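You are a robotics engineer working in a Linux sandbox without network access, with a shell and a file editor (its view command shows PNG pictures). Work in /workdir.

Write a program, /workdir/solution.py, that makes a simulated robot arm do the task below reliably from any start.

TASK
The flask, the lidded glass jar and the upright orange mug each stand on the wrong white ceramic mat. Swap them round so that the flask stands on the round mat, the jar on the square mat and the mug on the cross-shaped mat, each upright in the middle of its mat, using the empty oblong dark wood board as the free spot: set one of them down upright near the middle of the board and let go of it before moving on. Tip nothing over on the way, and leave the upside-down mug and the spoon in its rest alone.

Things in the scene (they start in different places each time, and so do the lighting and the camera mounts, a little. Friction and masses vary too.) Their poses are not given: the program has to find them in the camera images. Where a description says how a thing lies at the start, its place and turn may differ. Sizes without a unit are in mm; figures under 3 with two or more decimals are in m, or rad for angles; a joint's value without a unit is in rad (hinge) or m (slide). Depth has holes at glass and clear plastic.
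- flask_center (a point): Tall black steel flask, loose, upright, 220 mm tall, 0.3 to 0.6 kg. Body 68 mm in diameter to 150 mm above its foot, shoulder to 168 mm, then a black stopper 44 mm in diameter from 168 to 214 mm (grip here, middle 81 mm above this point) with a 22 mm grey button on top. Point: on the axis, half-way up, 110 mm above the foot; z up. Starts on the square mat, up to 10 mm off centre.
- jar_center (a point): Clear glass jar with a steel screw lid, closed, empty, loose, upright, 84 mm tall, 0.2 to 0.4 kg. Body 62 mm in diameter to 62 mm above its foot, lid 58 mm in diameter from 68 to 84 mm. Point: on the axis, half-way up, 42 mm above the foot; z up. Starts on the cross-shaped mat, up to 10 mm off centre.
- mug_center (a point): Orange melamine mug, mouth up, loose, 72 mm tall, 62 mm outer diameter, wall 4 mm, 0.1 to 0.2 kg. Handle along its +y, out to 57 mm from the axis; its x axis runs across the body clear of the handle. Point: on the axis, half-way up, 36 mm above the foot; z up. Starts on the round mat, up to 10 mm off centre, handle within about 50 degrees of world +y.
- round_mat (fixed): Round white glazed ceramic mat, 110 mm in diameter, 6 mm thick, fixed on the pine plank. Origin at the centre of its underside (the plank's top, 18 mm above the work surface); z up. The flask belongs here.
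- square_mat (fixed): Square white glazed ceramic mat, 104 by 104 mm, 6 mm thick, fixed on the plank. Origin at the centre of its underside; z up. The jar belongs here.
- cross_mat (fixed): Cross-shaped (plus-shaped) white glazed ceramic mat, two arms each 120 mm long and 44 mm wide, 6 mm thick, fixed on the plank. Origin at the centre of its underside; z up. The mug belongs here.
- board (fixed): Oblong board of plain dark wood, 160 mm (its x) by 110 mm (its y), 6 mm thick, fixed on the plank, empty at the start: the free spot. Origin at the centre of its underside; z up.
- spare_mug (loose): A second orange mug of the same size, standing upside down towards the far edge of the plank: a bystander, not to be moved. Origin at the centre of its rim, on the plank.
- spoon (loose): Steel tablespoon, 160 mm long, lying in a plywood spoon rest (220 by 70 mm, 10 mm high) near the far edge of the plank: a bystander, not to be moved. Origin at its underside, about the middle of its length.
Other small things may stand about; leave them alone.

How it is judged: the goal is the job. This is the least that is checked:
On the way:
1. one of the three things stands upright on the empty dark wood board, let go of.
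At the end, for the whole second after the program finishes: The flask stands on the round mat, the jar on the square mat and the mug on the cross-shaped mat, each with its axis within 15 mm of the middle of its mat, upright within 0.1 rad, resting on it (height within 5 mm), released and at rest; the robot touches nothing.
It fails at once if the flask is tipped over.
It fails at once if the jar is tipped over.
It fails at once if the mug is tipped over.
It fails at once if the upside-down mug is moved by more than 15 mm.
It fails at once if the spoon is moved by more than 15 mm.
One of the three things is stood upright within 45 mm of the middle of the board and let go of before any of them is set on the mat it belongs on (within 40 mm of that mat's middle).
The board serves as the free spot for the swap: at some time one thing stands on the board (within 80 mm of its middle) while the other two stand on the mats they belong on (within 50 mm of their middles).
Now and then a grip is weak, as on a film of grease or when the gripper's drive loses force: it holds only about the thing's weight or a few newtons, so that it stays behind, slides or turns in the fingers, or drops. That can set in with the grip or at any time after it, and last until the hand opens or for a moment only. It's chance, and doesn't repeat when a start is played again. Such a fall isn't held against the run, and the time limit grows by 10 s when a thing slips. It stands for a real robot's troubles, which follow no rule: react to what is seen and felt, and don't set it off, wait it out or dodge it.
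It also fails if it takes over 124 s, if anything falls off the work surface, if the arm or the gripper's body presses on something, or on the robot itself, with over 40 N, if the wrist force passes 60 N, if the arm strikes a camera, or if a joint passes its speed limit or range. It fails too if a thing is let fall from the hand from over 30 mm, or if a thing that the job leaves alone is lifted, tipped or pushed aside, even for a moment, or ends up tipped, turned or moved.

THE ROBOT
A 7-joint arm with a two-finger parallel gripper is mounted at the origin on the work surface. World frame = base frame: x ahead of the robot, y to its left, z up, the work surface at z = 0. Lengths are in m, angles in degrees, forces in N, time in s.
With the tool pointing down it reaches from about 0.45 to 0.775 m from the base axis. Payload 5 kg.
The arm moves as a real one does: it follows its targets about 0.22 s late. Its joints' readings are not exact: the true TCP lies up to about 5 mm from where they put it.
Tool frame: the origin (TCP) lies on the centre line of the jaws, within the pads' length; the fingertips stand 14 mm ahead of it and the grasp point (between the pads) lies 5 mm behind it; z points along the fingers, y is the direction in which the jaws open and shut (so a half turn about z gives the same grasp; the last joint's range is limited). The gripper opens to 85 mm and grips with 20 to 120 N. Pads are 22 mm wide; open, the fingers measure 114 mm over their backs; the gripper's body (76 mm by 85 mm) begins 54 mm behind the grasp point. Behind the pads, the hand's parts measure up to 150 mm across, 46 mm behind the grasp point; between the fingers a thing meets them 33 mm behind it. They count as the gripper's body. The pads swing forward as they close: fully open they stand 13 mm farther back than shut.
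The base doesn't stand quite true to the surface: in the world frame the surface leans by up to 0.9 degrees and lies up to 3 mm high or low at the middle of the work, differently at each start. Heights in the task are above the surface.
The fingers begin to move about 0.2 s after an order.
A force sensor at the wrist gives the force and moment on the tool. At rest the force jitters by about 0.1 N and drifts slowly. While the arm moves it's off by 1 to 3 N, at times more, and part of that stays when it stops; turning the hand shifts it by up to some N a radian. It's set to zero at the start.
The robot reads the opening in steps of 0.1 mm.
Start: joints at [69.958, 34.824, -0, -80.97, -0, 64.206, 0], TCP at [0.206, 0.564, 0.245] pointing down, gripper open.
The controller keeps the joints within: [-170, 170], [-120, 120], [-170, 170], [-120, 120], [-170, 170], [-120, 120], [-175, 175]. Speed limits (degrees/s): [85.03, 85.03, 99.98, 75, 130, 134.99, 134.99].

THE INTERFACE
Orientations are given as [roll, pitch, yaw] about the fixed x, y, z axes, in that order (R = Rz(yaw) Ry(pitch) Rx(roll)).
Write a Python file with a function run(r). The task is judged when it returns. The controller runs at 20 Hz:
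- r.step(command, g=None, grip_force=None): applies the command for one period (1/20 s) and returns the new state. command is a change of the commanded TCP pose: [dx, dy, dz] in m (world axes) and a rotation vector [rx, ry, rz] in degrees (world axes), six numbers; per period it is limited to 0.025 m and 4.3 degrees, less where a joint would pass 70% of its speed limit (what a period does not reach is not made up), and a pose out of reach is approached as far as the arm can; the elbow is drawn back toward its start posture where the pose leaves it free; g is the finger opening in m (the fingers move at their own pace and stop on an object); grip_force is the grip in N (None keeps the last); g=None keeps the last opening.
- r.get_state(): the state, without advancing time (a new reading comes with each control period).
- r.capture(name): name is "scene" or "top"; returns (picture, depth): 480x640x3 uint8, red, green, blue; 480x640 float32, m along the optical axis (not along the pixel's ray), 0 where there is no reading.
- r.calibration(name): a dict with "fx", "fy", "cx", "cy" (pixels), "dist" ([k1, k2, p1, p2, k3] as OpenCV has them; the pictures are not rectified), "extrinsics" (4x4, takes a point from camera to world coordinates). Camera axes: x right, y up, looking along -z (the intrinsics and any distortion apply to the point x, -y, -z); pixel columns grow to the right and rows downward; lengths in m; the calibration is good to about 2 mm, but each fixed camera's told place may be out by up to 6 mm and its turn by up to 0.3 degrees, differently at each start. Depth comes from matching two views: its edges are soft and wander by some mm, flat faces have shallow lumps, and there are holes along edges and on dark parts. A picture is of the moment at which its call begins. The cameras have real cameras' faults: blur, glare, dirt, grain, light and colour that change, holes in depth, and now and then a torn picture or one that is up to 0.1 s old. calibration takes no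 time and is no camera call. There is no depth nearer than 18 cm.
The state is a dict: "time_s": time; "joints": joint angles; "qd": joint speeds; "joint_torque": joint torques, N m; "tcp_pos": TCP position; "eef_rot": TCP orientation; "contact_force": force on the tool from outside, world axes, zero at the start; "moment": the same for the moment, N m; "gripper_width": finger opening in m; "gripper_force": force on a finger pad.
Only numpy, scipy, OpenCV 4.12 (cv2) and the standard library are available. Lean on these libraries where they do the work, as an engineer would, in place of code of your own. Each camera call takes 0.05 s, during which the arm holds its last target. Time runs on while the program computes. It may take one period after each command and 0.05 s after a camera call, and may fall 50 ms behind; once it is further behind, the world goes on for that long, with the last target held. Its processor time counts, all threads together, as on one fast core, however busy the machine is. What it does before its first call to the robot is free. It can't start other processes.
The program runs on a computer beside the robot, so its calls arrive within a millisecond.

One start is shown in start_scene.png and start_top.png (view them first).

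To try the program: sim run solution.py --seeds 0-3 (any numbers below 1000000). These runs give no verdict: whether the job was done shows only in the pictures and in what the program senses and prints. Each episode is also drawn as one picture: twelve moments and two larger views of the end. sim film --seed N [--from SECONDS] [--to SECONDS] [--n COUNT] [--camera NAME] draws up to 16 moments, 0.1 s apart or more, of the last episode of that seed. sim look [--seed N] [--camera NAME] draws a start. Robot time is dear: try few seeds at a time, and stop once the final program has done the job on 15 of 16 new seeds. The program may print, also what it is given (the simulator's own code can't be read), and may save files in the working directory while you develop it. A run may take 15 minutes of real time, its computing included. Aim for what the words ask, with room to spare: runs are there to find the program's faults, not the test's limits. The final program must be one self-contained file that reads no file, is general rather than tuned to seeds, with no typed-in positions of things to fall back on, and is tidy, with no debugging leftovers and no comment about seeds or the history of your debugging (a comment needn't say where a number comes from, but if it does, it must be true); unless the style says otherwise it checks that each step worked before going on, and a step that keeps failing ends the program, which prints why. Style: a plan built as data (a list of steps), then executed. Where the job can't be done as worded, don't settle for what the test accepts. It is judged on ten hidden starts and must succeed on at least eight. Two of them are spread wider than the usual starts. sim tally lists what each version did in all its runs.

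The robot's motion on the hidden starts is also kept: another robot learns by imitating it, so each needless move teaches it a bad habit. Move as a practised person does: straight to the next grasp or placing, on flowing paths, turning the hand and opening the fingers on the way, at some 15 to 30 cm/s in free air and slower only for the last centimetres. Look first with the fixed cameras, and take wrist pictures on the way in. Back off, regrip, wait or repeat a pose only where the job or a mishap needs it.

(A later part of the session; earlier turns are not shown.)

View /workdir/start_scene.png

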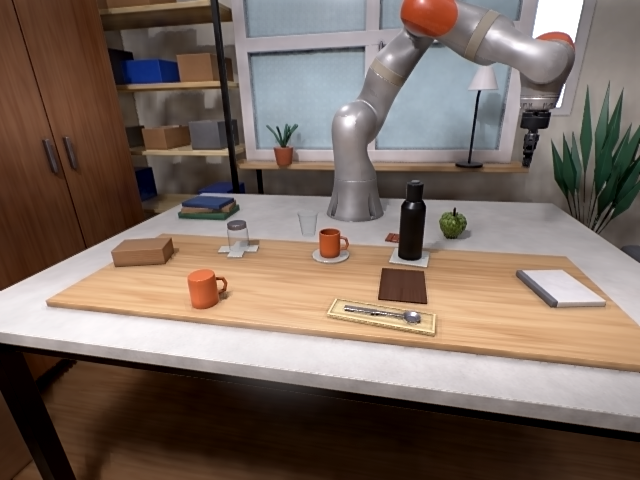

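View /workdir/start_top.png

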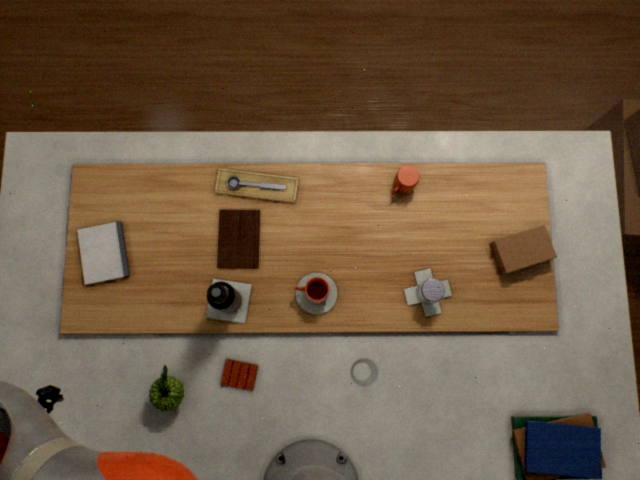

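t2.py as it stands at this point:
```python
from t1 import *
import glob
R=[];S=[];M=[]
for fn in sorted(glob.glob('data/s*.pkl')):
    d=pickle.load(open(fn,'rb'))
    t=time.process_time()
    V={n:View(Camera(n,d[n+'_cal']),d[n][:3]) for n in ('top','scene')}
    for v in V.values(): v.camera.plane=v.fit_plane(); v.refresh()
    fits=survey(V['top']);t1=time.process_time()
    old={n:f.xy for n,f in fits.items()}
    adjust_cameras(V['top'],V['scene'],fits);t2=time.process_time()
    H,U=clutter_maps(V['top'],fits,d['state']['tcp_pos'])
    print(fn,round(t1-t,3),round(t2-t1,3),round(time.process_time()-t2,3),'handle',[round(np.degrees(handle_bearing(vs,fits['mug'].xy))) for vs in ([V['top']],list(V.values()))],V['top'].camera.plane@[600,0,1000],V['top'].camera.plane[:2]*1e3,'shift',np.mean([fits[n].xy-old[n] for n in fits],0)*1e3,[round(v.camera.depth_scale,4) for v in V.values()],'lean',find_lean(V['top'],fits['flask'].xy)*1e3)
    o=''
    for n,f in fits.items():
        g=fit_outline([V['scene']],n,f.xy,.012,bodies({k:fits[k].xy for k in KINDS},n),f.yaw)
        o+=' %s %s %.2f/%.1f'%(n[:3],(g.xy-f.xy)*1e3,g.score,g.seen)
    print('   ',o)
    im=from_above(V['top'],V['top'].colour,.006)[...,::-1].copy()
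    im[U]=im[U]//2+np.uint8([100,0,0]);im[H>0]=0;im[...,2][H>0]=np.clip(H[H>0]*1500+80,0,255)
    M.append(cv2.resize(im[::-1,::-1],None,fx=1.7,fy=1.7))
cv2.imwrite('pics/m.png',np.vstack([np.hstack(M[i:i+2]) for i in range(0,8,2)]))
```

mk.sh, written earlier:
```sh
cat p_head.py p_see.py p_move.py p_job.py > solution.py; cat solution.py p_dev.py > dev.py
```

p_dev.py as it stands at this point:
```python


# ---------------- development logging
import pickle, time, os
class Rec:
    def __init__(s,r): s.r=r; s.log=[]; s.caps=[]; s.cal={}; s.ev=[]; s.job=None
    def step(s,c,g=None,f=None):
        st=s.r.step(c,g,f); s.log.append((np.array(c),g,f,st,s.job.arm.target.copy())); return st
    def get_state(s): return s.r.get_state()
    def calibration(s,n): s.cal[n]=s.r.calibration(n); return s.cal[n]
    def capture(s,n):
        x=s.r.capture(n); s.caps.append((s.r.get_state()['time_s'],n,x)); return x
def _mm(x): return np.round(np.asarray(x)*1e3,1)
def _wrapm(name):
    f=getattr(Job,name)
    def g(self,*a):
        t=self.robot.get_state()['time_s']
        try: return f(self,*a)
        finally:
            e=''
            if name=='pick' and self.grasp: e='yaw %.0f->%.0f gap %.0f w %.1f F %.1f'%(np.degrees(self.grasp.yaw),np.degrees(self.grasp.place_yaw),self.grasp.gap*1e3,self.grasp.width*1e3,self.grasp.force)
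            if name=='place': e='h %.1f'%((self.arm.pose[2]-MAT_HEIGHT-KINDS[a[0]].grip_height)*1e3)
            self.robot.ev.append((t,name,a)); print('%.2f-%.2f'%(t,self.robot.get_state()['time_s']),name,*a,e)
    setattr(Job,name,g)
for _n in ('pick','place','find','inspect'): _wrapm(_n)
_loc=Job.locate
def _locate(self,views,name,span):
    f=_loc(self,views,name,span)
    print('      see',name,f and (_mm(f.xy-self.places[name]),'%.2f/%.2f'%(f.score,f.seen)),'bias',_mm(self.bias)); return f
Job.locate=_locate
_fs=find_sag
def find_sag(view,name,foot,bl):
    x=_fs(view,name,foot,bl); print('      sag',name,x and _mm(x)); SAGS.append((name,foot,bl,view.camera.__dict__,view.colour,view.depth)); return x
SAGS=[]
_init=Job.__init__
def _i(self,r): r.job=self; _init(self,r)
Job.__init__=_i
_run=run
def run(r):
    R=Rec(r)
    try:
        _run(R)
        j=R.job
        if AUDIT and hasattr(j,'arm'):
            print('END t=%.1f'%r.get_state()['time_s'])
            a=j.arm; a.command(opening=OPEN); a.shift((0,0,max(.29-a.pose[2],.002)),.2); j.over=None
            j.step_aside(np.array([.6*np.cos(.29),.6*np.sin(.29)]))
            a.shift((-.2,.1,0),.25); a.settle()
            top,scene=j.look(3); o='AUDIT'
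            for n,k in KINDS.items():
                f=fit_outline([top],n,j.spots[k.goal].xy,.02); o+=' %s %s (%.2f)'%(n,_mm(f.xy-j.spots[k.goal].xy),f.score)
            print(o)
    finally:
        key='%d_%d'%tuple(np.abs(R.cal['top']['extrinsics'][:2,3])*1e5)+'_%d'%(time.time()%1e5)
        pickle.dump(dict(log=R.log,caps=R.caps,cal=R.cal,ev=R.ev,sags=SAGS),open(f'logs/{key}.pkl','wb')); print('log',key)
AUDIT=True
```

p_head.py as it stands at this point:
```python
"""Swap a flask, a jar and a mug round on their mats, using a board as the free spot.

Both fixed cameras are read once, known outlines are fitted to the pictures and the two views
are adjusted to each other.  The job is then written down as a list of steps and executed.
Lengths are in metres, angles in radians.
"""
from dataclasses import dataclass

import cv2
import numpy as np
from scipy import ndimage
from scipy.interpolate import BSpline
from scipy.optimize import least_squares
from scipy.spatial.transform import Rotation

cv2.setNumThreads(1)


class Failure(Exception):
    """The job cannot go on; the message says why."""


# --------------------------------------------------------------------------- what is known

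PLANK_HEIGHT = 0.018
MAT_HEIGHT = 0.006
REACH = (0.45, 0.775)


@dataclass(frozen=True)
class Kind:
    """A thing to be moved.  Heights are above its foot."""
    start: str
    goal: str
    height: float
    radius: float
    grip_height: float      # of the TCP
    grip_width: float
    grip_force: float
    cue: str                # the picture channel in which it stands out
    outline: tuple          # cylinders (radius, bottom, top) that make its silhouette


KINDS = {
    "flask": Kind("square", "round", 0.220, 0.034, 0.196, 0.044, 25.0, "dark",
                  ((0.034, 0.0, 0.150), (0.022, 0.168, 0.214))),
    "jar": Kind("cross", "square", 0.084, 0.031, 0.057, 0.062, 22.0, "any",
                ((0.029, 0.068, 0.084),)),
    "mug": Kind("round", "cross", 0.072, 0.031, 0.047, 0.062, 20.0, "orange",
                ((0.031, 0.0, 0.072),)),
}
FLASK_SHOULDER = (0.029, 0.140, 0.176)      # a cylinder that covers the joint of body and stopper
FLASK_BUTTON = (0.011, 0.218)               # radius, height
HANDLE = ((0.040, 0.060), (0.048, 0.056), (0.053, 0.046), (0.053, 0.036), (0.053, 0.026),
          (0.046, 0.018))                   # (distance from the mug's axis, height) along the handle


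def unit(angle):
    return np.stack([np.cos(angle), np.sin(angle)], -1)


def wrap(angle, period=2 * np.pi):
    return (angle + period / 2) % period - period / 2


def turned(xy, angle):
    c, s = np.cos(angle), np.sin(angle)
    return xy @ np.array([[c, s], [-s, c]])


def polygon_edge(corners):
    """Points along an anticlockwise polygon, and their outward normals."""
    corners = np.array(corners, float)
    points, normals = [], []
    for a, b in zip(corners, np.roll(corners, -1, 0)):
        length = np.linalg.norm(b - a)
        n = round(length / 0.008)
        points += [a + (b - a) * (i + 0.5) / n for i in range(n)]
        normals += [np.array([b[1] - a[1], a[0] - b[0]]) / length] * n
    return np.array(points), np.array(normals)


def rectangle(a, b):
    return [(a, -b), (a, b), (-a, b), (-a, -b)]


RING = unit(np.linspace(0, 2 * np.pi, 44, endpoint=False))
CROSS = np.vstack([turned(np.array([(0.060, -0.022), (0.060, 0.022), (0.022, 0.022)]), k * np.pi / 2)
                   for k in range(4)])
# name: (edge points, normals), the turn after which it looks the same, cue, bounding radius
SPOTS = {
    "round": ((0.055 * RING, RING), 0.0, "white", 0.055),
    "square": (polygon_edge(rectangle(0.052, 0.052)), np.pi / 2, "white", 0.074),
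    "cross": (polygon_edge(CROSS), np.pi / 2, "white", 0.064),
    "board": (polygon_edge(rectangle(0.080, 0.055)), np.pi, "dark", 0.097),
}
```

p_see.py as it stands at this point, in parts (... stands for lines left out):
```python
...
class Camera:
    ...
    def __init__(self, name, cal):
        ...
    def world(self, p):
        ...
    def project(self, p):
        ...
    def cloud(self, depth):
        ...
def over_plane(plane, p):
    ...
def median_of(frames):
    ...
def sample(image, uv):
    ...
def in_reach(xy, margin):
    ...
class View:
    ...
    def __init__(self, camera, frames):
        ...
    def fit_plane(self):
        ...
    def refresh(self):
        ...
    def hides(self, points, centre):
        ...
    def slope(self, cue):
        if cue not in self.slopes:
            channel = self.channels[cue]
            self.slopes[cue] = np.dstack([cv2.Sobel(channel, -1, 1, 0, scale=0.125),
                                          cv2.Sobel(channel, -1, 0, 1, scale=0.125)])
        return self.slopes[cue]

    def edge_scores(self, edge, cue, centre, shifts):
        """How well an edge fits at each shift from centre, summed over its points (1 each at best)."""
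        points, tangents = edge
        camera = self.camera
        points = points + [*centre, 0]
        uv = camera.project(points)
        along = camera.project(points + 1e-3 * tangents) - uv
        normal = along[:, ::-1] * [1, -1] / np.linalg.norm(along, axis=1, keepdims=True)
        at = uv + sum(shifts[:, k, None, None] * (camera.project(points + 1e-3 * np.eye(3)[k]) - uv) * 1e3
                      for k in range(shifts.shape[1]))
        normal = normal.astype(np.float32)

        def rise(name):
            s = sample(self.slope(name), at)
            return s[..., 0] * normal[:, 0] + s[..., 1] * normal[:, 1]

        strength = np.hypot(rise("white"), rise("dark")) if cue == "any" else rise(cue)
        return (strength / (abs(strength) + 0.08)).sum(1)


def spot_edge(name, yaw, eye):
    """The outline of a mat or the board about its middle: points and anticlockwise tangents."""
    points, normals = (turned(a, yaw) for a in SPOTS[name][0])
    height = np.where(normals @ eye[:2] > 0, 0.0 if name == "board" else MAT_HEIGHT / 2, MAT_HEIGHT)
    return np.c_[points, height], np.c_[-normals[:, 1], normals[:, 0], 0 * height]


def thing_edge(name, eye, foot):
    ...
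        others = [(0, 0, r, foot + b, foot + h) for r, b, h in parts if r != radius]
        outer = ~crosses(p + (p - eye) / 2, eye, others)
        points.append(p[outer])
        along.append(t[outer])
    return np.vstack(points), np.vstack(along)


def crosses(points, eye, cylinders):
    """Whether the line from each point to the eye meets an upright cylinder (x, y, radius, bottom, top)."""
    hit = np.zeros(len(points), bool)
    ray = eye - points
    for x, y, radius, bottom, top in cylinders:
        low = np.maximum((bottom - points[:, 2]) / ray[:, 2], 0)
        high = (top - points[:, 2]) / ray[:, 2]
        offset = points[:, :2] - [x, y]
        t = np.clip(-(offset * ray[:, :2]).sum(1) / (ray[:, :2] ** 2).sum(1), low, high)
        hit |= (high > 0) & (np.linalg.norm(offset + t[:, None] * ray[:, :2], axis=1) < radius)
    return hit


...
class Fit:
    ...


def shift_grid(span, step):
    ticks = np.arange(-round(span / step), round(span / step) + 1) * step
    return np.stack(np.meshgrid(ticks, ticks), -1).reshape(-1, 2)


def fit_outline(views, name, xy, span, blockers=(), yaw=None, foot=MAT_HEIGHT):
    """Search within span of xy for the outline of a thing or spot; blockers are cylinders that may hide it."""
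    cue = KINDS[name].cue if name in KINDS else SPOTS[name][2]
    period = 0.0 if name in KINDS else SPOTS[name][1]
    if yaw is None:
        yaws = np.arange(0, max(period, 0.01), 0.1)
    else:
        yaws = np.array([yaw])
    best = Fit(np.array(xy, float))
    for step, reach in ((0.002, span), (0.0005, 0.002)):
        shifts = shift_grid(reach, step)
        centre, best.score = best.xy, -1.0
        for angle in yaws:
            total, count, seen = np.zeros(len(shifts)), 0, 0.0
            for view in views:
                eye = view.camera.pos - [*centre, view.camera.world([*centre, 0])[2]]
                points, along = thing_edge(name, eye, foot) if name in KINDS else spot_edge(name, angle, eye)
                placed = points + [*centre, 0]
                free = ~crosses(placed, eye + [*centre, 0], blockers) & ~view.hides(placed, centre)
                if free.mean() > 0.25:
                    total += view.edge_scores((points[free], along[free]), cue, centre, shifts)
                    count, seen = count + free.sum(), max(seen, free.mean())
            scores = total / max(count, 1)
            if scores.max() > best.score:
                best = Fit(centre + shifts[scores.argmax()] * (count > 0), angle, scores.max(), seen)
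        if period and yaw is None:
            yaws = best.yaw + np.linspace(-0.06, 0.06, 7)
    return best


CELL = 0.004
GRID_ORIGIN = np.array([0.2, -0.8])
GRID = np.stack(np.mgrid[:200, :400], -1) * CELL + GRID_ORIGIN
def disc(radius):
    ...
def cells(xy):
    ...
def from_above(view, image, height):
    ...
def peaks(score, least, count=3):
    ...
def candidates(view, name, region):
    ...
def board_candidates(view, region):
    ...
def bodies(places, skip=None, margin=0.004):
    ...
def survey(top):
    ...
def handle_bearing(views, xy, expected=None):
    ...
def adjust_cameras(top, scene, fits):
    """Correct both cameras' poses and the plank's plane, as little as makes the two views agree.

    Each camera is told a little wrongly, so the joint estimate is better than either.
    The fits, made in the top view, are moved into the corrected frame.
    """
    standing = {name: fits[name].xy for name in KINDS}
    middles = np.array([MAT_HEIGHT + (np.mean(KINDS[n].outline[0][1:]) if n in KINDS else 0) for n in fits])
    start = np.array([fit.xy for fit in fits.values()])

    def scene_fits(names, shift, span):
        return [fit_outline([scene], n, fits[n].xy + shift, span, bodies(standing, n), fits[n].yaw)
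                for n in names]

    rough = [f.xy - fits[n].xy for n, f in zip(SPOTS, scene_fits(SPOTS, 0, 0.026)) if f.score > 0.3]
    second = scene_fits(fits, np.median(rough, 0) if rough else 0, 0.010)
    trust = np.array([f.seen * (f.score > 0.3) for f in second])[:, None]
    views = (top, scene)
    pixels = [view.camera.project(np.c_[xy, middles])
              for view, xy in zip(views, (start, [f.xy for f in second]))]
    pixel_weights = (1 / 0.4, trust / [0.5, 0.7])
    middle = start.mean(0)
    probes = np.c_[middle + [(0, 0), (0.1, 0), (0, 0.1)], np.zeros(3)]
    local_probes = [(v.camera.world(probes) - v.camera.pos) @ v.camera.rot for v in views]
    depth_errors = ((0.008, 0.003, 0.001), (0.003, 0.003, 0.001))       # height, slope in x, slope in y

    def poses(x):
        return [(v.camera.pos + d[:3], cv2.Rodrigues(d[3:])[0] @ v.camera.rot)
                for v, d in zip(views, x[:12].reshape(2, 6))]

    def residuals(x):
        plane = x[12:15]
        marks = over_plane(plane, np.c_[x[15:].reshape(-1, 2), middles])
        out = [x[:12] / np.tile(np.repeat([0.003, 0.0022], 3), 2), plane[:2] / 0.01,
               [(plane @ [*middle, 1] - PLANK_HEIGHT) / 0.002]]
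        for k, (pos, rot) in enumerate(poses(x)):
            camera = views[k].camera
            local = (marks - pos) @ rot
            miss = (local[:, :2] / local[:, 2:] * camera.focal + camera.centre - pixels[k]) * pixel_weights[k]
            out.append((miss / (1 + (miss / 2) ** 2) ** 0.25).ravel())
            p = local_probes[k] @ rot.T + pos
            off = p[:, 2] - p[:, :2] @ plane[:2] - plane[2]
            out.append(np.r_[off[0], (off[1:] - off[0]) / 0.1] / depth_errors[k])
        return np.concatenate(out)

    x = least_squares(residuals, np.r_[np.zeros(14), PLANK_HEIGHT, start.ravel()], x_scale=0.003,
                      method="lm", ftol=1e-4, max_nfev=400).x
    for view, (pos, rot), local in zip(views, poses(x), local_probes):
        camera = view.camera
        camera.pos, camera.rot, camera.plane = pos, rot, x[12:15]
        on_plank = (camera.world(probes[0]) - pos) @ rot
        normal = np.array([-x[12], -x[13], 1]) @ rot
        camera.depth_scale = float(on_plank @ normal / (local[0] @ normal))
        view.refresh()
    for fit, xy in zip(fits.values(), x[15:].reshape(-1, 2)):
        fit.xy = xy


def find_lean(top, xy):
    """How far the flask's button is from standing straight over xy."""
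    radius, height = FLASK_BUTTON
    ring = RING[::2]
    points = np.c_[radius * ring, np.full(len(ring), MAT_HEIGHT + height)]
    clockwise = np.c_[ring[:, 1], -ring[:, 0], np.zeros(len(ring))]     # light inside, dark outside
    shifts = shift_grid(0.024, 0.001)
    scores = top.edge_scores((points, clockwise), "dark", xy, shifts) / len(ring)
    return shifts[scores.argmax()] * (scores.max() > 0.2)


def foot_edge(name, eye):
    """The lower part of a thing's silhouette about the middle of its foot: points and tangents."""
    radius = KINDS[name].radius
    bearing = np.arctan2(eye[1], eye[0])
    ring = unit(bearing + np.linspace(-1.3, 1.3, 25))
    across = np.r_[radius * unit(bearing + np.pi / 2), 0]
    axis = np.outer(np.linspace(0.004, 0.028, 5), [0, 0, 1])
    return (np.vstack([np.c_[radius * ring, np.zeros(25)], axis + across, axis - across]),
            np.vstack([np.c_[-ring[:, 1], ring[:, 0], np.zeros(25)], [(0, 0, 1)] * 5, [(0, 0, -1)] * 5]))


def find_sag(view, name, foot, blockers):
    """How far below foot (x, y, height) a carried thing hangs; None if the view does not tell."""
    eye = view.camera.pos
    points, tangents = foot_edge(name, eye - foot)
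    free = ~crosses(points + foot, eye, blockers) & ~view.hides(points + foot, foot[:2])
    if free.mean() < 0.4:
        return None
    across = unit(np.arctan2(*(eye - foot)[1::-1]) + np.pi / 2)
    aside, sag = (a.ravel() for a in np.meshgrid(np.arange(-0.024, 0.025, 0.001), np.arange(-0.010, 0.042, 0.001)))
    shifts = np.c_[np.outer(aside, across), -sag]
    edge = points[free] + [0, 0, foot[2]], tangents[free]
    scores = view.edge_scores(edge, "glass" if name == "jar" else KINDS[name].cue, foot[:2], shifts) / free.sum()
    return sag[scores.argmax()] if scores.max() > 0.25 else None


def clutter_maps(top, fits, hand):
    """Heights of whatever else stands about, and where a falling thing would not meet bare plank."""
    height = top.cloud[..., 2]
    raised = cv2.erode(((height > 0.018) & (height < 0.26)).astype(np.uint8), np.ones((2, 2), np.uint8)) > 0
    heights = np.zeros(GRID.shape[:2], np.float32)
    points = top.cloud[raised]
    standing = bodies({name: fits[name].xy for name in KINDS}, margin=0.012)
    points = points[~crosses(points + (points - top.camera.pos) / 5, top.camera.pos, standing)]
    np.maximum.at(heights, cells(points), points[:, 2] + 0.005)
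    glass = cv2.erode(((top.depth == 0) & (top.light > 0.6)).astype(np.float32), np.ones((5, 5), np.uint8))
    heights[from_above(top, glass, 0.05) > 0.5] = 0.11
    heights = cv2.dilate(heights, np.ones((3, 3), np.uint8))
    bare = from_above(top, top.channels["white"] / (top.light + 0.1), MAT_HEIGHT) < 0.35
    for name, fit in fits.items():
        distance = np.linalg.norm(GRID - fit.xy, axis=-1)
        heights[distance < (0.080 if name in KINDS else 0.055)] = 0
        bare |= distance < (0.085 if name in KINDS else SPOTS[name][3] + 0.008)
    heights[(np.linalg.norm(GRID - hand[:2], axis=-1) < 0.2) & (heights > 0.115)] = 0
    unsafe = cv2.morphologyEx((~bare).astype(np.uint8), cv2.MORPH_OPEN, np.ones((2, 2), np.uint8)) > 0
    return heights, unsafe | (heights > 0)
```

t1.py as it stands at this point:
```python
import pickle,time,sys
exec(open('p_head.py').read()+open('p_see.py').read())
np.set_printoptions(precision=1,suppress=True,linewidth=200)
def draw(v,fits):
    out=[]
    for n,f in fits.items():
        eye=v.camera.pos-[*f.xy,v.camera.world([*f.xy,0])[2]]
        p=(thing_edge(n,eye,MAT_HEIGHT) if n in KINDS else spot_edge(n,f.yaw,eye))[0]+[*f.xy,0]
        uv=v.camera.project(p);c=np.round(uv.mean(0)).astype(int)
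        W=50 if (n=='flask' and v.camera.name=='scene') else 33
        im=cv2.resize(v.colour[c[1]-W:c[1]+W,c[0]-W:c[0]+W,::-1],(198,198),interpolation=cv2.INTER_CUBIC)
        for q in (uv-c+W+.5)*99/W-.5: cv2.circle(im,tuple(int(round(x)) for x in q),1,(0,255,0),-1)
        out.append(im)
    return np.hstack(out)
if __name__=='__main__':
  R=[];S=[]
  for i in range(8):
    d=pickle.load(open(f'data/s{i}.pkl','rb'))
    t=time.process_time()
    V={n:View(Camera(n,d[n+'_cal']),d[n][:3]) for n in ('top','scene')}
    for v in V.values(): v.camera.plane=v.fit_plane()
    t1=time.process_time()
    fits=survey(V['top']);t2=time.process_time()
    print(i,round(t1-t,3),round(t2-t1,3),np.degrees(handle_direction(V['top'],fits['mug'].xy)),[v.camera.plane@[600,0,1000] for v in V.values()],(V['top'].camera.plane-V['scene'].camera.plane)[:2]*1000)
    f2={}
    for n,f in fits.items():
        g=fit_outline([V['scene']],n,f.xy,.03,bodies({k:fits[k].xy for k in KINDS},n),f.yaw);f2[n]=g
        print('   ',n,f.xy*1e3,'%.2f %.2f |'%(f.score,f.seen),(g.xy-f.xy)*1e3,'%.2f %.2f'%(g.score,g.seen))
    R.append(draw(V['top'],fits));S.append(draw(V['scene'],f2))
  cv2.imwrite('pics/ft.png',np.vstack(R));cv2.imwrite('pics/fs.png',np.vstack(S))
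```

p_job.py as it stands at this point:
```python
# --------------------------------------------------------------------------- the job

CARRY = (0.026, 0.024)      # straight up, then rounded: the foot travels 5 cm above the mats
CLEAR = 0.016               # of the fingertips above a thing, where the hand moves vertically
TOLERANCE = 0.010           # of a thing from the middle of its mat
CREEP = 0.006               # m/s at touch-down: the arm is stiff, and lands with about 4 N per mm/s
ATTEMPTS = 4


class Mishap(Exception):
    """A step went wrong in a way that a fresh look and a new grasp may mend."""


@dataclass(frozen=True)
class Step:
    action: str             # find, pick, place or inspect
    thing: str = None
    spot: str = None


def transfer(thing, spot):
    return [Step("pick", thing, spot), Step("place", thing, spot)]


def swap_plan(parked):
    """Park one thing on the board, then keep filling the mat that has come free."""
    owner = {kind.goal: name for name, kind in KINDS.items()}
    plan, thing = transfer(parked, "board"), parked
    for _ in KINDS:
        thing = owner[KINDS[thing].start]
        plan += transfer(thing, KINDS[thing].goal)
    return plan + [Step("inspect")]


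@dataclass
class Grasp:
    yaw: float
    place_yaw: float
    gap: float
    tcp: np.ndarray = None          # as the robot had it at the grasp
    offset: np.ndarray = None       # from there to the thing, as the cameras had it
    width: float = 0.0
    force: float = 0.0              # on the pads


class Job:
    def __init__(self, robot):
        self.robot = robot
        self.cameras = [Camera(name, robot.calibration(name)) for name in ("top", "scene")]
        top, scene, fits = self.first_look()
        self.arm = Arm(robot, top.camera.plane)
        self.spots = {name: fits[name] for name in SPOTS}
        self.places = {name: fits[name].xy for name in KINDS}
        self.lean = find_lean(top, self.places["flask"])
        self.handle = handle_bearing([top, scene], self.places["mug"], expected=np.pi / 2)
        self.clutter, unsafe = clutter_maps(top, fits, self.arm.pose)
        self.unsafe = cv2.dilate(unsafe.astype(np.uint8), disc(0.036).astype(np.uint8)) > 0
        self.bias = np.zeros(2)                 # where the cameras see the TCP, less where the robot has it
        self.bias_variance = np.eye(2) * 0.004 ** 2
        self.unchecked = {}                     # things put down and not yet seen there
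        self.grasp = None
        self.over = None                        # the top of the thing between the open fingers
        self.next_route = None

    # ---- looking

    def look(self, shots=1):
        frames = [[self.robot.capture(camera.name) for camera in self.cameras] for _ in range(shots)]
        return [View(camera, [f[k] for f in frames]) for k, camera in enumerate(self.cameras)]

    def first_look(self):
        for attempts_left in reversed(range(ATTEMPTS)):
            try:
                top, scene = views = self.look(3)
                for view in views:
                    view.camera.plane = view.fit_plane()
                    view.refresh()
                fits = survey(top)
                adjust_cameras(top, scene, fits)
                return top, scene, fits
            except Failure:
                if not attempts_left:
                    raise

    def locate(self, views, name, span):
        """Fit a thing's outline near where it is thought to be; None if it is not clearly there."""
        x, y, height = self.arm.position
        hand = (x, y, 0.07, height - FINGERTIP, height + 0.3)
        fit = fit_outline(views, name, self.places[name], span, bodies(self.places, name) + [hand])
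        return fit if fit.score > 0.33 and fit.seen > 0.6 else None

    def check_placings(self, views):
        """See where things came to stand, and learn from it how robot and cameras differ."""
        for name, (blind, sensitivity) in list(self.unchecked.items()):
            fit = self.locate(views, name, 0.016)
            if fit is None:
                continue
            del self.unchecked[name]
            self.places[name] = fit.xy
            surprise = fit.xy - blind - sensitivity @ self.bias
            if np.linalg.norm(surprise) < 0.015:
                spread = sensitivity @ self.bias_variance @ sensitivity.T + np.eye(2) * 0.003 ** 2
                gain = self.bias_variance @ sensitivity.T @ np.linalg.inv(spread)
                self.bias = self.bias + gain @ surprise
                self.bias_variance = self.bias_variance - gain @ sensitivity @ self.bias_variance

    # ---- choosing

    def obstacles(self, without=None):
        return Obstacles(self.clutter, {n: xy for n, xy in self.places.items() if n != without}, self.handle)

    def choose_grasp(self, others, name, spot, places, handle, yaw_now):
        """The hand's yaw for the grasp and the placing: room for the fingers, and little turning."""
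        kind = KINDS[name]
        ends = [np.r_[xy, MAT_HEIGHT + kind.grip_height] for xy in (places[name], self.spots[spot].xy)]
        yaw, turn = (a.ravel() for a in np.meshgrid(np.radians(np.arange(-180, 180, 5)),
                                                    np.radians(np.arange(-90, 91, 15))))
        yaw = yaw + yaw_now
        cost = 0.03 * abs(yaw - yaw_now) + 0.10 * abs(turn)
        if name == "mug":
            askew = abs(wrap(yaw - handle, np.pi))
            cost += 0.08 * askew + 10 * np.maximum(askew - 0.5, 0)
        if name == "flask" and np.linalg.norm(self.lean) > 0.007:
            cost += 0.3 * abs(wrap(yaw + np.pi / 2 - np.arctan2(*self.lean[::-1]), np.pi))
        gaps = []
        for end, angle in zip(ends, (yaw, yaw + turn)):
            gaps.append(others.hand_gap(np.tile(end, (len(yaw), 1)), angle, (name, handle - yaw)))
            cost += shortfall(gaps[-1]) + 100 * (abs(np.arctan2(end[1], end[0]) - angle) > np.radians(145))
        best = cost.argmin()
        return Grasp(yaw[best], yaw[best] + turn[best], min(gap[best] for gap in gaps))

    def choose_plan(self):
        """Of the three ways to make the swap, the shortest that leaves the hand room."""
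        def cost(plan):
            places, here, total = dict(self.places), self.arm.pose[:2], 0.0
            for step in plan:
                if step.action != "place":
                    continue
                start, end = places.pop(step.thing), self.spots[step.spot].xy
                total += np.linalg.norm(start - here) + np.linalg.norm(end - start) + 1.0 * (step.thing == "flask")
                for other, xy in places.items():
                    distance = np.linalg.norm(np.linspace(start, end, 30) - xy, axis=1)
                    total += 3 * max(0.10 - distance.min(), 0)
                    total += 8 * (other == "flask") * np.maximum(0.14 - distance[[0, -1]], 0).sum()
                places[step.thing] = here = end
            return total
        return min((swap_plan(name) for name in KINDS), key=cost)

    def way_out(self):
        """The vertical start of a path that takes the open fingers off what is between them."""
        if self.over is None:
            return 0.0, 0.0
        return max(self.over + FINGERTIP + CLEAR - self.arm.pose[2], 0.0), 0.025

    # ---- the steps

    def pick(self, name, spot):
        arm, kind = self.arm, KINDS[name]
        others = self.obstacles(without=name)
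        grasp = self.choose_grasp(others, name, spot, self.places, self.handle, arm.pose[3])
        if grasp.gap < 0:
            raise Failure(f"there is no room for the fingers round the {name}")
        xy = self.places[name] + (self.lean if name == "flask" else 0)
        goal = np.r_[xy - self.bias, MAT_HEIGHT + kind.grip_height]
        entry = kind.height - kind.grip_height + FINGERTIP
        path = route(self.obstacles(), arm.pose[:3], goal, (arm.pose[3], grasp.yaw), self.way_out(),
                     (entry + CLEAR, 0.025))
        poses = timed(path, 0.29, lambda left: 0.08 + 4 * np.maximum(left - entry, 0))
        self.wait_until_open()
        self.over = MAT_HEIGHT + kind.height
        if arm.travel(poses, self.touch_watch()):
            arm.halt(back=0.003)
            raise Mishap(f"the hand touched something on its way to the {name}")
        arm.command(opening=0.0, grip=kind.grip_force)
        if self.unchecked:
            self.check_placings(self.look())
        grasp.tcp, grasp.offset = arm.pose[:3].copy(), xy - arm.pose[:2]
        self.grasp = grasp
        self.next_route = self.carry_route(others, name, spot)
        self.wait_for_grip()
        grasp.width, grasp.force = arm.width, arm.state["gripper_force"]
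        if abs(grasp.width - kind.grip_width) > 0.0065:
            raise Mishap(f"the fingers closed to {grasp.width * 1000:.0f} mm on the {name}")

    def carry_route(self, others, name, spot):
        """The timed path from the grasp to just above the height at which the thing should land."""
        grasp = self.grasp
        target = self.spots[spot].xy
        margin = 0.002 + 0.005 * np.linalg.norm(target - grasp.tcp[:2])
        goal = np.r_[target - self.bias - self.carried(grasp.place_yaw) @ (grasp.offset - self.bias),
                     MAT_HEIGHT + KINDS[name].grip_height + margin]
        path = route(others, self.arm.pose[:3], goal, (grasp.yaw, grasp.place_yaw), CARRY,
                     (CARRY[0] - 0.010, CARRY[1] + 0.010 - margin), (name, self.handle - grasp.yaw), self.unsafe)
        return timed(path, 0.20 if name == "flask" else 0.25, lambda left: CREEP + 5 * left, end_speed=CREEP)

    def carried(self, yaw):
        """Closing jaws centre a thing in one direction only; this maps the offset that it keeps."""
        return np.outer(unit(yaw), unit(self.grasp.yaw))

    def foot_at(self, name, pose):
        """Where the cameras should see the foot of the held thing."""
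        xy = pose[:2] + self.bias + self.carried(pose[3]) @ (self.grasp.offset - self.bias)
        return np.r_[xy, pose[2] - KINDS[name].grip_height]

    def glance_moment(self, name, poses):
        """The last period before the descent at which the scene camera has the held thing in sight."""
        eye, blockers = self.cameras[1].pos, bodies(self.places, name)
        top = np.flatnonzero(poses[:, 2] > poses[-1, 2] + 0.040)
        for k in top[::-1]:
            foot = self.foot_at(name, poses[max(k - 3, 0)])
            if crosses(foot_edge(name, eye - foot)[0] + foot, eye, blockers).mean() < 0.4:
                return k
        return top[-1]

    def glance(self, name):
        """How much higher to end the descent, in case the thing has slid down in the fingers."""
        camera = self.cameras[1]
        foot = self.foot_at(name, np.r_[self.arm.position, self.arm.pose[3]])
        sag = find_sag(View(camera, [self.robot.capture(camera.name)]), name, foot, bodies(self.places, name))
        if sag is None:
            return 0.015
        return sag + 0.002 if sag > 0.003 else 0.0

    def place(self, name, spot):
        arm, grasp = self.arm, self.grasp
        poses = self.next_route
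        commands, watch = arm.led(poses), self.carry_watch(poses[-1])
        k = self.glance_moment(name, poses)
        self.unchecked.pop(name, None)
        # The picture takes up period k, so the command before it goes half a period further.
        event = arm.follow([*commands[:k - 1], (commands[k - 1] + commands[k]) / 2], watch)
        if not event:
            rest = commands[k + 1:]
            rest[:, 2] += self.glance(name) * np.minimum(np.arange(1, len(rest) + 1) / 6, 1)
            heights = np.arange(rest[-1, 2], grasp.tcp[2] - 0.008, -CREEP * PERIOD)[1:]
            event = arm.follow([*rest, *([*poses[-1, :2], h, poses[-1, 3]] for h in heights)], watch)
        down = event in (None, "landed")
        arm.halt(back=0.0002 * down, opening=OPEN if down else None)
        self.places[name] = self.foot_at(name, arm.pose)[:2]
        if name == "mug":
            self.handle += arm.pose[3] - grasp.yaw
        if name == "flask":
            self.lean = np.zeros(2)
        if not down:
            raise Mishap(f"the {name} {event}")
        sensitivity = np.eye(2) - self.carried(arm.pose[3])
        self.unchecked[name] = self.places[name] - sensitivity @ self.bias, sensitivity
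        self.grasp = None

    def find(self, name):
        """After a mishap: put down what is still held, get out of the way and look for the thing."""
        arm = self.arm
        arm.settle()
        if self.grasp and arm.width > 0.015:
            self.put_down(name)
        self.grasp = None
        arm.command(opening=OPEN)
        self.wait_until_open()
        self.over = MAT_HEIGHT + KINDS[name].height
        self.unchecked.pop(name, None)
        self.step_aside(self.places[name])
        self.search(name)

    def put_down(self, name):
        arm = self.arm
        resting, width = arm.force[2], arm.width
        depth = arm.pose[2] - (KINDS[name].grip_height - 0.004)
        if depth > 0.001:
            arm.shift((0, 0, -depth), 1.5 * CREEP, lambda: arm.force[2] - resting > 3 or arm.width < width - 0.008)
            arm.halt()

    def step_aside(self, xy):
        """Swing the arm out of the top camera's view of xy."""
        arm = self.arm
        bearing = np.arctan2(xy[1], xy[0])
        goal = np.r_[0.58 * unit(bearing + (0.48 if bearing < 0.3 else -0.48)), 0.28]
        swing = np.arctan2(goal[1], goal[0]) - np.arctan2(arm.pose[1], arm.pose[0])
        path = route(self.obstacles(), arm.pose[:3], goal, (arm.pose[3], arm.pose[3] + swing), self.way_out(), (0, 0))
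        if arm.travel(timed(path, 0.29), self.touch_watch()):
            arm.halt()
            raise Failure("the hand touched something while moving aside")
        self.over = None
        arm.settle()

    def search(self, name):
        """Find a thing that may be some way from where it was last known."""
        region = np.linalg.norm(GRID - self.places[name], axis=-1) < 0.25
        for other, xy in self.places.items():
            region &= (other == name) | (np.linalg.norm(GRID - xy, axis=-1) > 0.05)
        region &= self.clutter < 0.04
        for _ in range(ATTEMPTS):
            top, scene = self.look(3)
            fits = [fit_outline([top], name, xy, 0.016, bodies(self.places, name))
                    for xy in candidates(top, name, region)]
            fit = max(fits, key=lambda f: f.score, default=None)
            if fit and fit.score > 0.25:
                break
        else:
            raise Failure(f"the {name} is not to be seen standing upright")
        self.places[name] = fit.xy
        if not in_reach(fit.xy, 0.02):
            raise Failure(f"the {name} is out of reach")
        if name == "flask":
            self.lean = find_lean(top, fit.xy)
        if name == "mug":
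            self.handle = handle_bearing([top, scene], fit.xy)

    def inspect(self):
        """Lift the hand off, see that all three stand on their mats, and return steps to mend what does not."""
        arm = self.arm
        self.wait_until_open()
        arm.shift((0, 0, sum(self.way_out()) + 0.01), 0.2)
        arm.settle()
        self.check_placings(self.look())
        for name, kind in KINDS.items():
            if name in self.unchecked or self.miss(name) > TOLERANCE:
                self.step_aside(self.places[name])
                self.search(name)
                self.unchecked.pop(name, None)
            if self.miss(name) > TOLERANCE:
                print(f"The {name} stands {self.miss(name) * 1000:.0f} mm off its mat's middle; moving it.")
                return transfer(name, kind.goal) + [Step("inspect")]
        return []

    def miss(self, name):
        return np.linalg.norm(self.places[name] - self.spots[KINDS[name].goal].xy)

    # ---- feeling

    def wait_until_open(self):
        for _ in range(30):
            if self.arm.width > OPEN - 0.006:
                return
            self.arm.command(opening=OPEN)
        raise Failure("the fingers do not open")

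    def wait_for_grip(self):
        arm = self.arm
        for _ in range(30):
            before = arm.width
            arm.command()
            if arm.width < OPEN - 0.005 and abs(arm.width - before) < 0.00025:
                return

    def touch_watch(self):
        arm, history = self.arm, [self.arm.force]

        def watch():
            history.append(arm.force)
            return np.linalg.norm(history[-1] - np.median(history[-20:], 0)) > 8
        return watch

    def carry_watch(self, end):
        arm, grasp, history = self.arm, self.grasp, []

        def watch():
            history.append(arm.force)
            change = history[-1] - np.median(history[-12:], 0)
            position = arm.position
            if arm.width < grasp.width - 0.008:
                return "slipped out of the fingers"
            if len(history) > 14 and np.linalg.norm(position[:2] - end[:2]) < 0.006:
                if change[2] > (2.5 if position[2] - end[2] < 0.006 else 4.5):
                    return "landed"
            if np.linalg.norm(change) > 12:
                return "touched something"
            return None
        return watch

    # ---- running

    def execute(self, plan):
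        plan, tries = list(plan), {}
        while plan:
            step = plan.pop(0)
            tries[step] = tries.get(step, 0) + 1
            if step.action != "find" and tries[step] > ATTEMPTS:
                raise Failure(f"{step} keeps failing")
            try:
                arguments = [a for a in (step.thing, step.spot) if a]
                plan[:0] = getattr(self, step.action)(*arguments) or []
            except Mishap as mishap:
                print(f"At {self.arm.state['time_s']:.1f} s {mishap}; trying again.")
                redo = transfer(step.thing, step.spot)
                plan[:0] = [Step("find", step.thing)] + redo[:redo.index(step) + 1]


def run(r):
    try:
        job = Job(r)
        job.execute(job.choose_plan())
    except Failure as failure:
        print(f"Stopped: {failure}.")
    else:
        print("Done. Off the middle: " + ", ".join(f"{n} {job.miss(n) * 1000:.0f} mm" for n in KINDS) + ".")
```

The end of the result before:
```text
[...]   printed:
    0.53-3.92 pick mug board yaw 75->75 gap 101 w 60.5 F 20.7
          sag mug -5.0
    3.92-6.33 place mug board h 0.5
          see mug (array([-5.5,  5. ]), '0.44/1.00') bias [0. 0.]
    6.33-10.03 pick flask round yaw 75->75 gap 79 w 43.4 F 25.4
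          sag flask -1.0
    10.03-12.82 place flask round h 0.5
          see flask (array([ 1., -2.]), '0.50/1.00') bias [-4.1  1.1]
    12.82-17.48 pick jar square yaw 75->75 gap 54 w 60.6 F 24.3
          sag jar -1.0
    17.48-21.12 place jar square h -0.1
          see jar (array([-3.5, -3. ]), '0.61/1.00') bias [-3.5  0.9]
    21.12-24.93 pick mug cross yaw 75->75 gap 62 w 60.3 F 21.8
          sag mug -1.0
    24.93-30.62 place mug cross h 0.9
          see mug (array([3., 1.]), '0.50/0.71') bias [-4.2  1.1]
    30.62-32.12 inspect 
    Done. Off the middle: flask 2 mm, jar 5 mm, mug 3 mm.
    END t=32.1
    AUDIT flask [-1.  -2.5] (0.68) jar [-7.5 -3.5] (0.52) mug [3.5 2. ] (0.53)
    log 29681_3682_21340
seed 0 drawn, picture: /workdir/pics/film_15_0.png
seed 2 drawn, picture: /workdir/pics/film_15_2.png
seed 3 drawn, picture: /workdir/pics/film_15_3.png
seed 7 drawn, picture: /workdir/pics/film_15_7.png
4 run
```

```bash
cd /workdir; python3 - <<'E'
d=open('p_dev.py').read()
d=d.replace("(name,foot,bl,view.camera.__dict__,view.colour,view.depth)","(name,foot,bl,view.colour,view.depth.astype(np.float16))")
d=d.replace("n,x)); return x","n,(x[0],x[1].astype(np.float16)))); return x")
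d=d.replace("caps=R.caps,","caps=R.caps[:6]+R.caps[6:][-26:],cams=[{k:v for k,v in c.__dict__.items() if k!='rays'} for c in R.job.cameras],spots={n:f.xy for n,f in R.job.spots.items()},")
open('p_dev.py','w').write(d)
E
cat > t3.py <<'E'
from t1 import *
import glob
rows=[];row2=[]
for fn in ('31165','29681'):
    d=pickle.load(open(glob.glob(f'logs/{fn}*')[0],'rb'))
    cams={n:Camera(n,d['cal'][n]) for n in d['cal']}
    V={n:View(cams[n],[c[2] for c in d['caps'][:6] if c[1]==n]) for n in cams}
    for v in V.values(): v.camera.plane=v.fit_plane(); v.refresh()
    fits=survey(V['top']); adjust_cameras(V['top'],V['scene'],fits)
    W={n:View(cams[n],[c[2] for c in d['caps'][-6:] if c[1]==n]) for n in cams}
    r=[]
    for VV,xy in ((V,fits['jar'].xy),(W,fits['square'].xy)):
      for n in cams:
        f=fit_outline([VV[n]],'jar',xy,.02); print(fn,n,(f.xy-xy)*1e3,f.score); r.append(draw(VV[n],{'jar':f}))
    rows.append(np.hstack(r)); r=[]
    for name,foot,bl,cam,col,dep in d['sags']:
        c=cams['scene']; uv=c.project(foot_edge(name,c.pos-foot)[0]+foot); m=np.round(uv.mean(0)).astype(int)
        col=col.copy(); col[dep==0]//=2
        im=cv2.resize(col[m[1]-40:m[1]+26,m[0]-33:m[0]+33,::-1],(198,198),interpolation=cv2.INTER_CUBIC)
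        for q in (uv-m+[33.5,40.5])*3-.5: cv2.circle(im,tuple(int(round(x)) for x in q),1,(0,255,0),-1)
        r.append(im)
    row2.append(np.hstack(r))
cv2.imwrite('pics/x.png',cv2.resize(np.vstack(rows+row2),None,fx=1.6,fy=1.6))
E
python3 t3.py; sim film --seed 2 --from 3.2 --to 4.7 --n 12
```

View /workdir/pics/x.png

```text
31165 top [0. 1.] 0.5400836684487083
31165 scene [-4.  -0.5] 0.6578638770363547
31165 top [6. 0.] 0.49361432682384143
31165 scene [0. 1.] 0.6213080232793634
29681 top [0. 0.] 0.6496585499156605
29681 scene [-2.5 -1. ] 0.7374625639481978
29681 top [-7.5 -3.5] 0.5175771713256836
29681 scene [-2.  -2.5] 0.7391233444213867
picture: /workdir/pics/part_0_2.png
```

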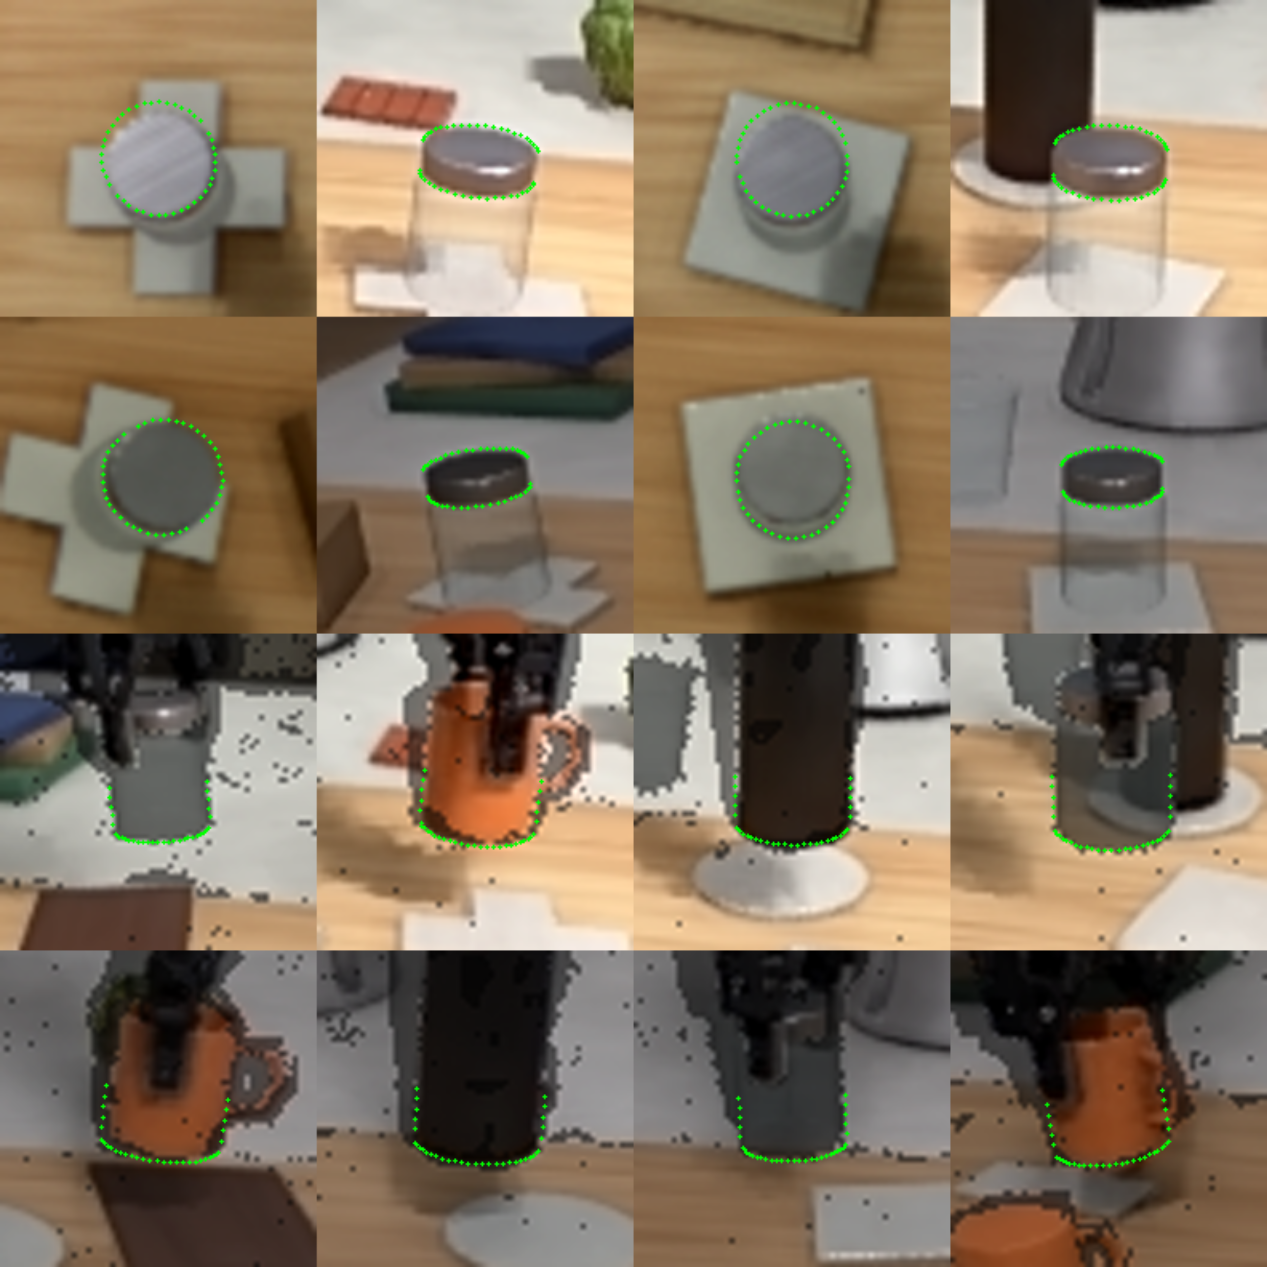

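```bash
cd /workdir; python3 - <<'E'
h=open('p_head.py').read()
a=h.index("    cue: str ");b=h.index("FLASK_BUTTON")
h=h[:a]+'''    cue: str                # the picture channel in which its body stands out
    body_top: float         # the body is a plain cylinder up to here


KINDS = {
    "flask": Kind("square", "round", 0.220, 0.034, 0.196, 0.044, 25.0, "dark", 0.150),
    "jar": Kind("cross", "square", 0.084, 0.031, 0.057, 0.062, 22.0, "glass", 0.062),
    "mug": Kind("round", "cross", 0.072, 0.031, 0.047, 0.062, 20.0, "orange", 0.072),
}
JAR_LID = (0.0275, 0.068, 0.084)            # radius as it looks (the rim is rounded), bottom, top
FLASK_STOPPER = (0.022, 0.168, 0.214)
'''+h[b:]
open('p_head.py','w').write(h)
s=open('p_see.py').read()
a=s.index("def spot_edge");b=s.index("def crosses")
s=s[:a]+'''def arc(radius, height, bearings):
    """Points on a level circle, and anticlockwise tangents."""
    return (np.c_[radius * unit(bearings), np.full(len(bearings), height)],
            np.c_[unit(bearings + np.pi / 2), np.zeros(len(bearings))])


def cylinder_edge(radius, bottom, top, eye, near=True, far=True):
    """The silhouette of an upright cylinder seen from eye: its sides, near bottom rim and far top rim."""
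    bearing = np.arctan2(eye[1], eye[0])
    half = np.linspace(-1.5, 1.5, 22)
    n = int((top - bottom) * np.linalg.norm(eye[:2]) / np.linalg.norm(eye) / 0.008)
    axis = np.outer(np.linspace(bottom, top, n + 2)[1:-1], [0, 0, 1])
    across, up = np.r_[radius * unit(bearing + np.pi / 2), 0], np.tile([0, 0, 1.0], (n, 1))
    parts = [(axis + across, up), (axis - across, -up)]
    parts += [arc(radius, bottom, bearing + half)] * near + [arc(radius, top, bearing + np.pi + half)] * far
    return tuple(np.vstack(column) for column in zip(*parts))


def outline(name, yaw, eye):
    """The edges of a thing or spot about its middle, as (points, anticlockwise tangents, cue)."""
    if name in SPOTS:
        points, normals = (turned(a, yaw) for a in SPOTS[name][0])
        height = np.where(normals @ eye[:2] > 0, 0.0 if name == "board" else MAT_HEIGHT / 2, MAT_HEIGHT)
        return [(np.c_[points, height], np.c_[-normals[:, 1], normals[:, 0], 0 * height], SPOTS[name][2])]
    kind = KINDS[name]
    steep = eye[2] > np.linalg.norm(eye[:2])
    if name == "mug":
        edges = [(*cylinder_edge(kind.radius, 0, kind.body_top, eye), kind.cue)]
    elif name == "jar":
        edges = [(*cylinder_edge(*JAR_LID, eye), "any"),
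                 (*cylinder_edge(kind.radius, 0, kind.body_top, eye, far=False), kind.cue)]
    else:
        edges = [(*cylinder_edge(kind.radius, 0, kind.body_top, eye, far=steep), kind.cue),
                 (*(button_edge() if steep else cylinder_edge(*FLASK_STOPPER, eye, False, False)), kind.cue)]
    return [(points + [0, 0, MAT_HEIGHT], tangents, cue) for points, tangents, cue in edges]


def button_edge():
    points, tangents = arc(*FLASK_BUTTON, np.linspace(0, 2 * np.pi, 20, endpoint=False))
    return points, -tangents        # light inside, dark outside


'''+s[b:]
a=s.index("def fit_outline");b=s.index("CELL = ")
s=s[:a]+'''def fit_outline(views, name, xy, span, blockers=(), yaw=None):
    """Search within span of xy for the outline of a thing or spot; blockers are cylinders that may hide it."""
    period = SPOTS[name][1] if name in SPOTS and yaw is None else 0.0
    yaws = np.arange(0, period, 0.1) if period else [yaw or 0.0]
    best = Fit(np.array(xy, float))
    for step, reach in ((0.002, span), (0.0005, 0.002)):
        shifts = shift_grid(reach, step)
        centre, best.score = np.r_[best.xy, 0], -1.0
        for angle in yaws:
            total, count, seen = np.zeros(len(shifts)), 0, 0.0
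            for view in views:
                eye = view.camera.pos - view.camera.world(centre)
                edges = outline(name, angle, eye)
                free = [~crosses(p + centre, eye + centre, blockers) & ~view.hides(p + centre, centre[:2])
                        for p, _, _ in edges]
                share = np.concatenate(free).mean()
                for (points, tangents, cue), keep in zip(edges, free):
                    if share > 0.25 and keep.any():
                        total += view.edge_scores(points[keep] + centre, tangents[keep], cue, shifts)
                        count, seen = count + keep.sum(), max(seen, share)
            scores = total / max(count, 1)
            if scores.max() > best.score:
                best = Fit(centre[:2] + shifts[scores.argmax()] * (count > 0), angle, scores.max(), seen)
        if period:
            yaws = best.yaw + np.linspace(-0.06, 0.06, 7)
    return best


'''+s[b:]
s=s.replace("def edge_scores(self, edge, cue, centre, shifts):","def edge_scores(self, points, tangents, cue, shifts):").replace("at each shift from centre,","at each shift,")
s=s.replace("        points, tangents = edge\n","").replace("        points = points + [*centre, 0]\n","")
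s=s.replace("(np.mean(KINDS[n].outline[0][1:]) if n in KINDS else 0)","(KINDS[n].body_top / 2 if n in KINDS else 0)")
a=s.index("def find_lean");b=s.index("def clutter_maps")
s=s[:a]+'''def find_lean(top, xy):
    """How far the flask's button is from standing straight over xy."""
    points, tangents = button_edge()
    shifts = shift_grid(0.024, 0.001)
    scores = top.edge_scores(points + [*xy, MAT_HEIGHT], tangents, "dark", shifts) / len(points)
    return shifts[scores.argmax()] * (scores.max() > 0.2)


def foot_edge(name, foot, eye):
    points, tangents = cylinder_edge(KINDS[name].radius, 0, 0.035, eye - foot, far=False)
    return points + foot, tangents


def find_sag(view, name, foot, blockers):
    """How far below foot (x, y, height) a carried thing hangs; None if the view does not tell."""
    eye = view.camera.pos
    points, tangents = foot_edge(name, foot, eye)
    free = ~crosses(points, eye, blockers) & ~view.hides(points, foot[:2])
    if free.mean() < 0.4:
        return None
    across = unit(np.arctan2(*(eye - foot)[1::-1]) + np.pi / 2)
    aside, sag = (a.ravel() for a in np.meshgrid(np.arange(-24, 25) / 1000, np.arange(-10, 42) / 1000))
    scores = view.edge_scores(points[free], tangents[free], KINDS[name].cue, np.c_[np.outer(aside, across), -sag])
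    return sag[scores.argmax()] if scores.max() > 0.25 * free.sum() else None


'''+s[b:]
open('p_see.py','w').write(s)
t=open('t1.py').read()
t=t.replace("(thing_edge(n,eye,MAT_HEIGHT) if n in KINDS else spot_edge(n,f.yaw,eye))[0]","np.vstack([e[0] for e in outline(n,f.yaw,eye)])")
open('t1.py','w').write(t)
t=open('t3.py').read().replace("foot_edge(name,c.pos-foot)[0]+foot","foot_edge(name,foot,c.pos)[0]")
open('t3.py','w').write(t)

j=open('p_job.py').read()
j=j.replace("foot_edge(name, eye - foot)[0] + foot","foot_edge(name, foot, eye)[0]")
j=j.replace("""        hand = (x, y, 0.07, height - FINGERTIP, height + 0.3)
        fit = fit_outline(views, name, self.places[name], span, bodies(self.places, name) + [hand])
""","""        jaws = jaw_axis(self.arm.pose[3]) * (self.arm.width / 2 + 0.007)
        hand = [(x + k * jaws[0], y + k * jaws[1], 0.016, height - FINGERTIP, height + 0.03) for k in (-1, 1)]
        hand.append((x, y, 0.07, height + 0.03, height + 0.3))
        fit = fit_outline(views, name, self.places[name], span, bodies(self.places, name) + hand)
""")
j=j.replace("margin = 0.002 + 0.005 *","margin = 0.0012 + 0.003 *")
j=j.replace("""lambda left: CREEP + 5 * left, end_speed=CREEP)""","""
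                     lambda left: CREEP + 1.1 * left + 5 * np.maximum(left - 0.005, 0), end_speed=CREEP)""").replace("0.25, \n","0.25,\n")
j=j.replace("return sag + 0.002 if sag > 0.003 else 0.0","return sag + 0.002 if sag > 0.0015 else 0.0").replace("            return 0.015\n","            return 0.012\n")
j=j.replace("np.arange(rest[-1, 2], grasp.tcp[2] - 0.008,","np.arange(rest[-1, 2], poses[-1, 2] - 0.010,")
j=j.replace("goal = np.r_[xy - self.bias, MAT_HEIGHT + kind.grip_height]","goal = np.r_[xy - self.bias, self.floor_under(name) + kind.grip_height]")
j=j.replace('''    def way_out(self):''','''    def floor_under(self, name):
        """The height of a thing's foot: on a mat or the board, tilted on an edge, or on the plank."""
        outside = []
        for spot, fit in self.spots.items():
            corners = (turned(SPOTS[spot][0][0], fit.yaw) + fit.xy - self.places[name]) * 1000
            outside.append(-cv2.pointPolygonTest(corners.astype(np.float32), (0, 0), True) / 1000)
        return MAT_HEIGHT * np.clip(1 - min(outside) / KINDS[name].radius, 0, 1)

    def way_out(self):''')
a=j.index("    def find(");b=j.index("    def put_down(")
j=j[:a]+'''    def find(self, name):
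        """After a mishap: put down what is still held, and see where the thing stands."""
        arm, grasp = self.arm, self.grasp
        arm.settle()
        if grasp and arm.width > 0.015 and arm.state["gripper_force"] > 1:
            self.put_down(name)
        arm.command(opening=OPEN)
        views = self.look()
        self.wait_until_open()
        self.over = MAT_HEIGHT + KINDS[name].height
        self.unchecked.pop(name, None)
        if grasp and grasp.held and np.linalg.norm(arm.pose[:2] - grasp.tcp[:2]) < 0.08:
            left_at, self.places[name] = self.places[name], self.foot_at(name, np.r_[grasp.tcp, grasp.yaw])[:2]
            fit = self.locate(views, name, 0.016)
            if fit and np.linalg.norm(fit.xy - self.places[name]) < 0.006:
                self.grasp = None
                return
            self.places[name] = left_at
        self.grasp = None
        self.step_aside(self.places[name])
        self.search(name)

'''+j[b:]
j=j.replace("    force: float = 0.0              # on the pads\n","    force: float = 0.0              # on the pads\n    held: bool = False\n")
j=j.replace('''mm on the {name}")
''','''mm on the {name}")
        grasp.held = True
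''')
open('p_job.py','w').write(j)
E
sh mk.sh; export OMP_NUM_THREADS=1; python3 t2.py; python3 t3.py
```

```text
Traceback (most recent call last):
  File "/workdir/t2.py", line 9, in <module>
    fits=survey(V['top']);t1=time.process_time()
  File "<string>", line 393, in survey
  File "<string>", line 312, in fit_outline
  File "<string>", line 264, in outline
  File "<string>", line 246, in cylinder_edge
TypeError: can't multiply sequence by non-int of type 'numpy.bool'
Traceback (most recent call last):
  File "/workdir/t3.py", line 9, in <module>
    fits=survey(V['top']); adjust_cameras(V['top'],V['scene'],fits)
  File "<string>", line 393, in survey
  File "<string>", line 312, in fit_outline
  File "<string>", line 264, in outline
  File "<string>", line 246, in cylinder_edge
TypeError: can't multiply sequence by non-int of type 'numpy.bool'
```

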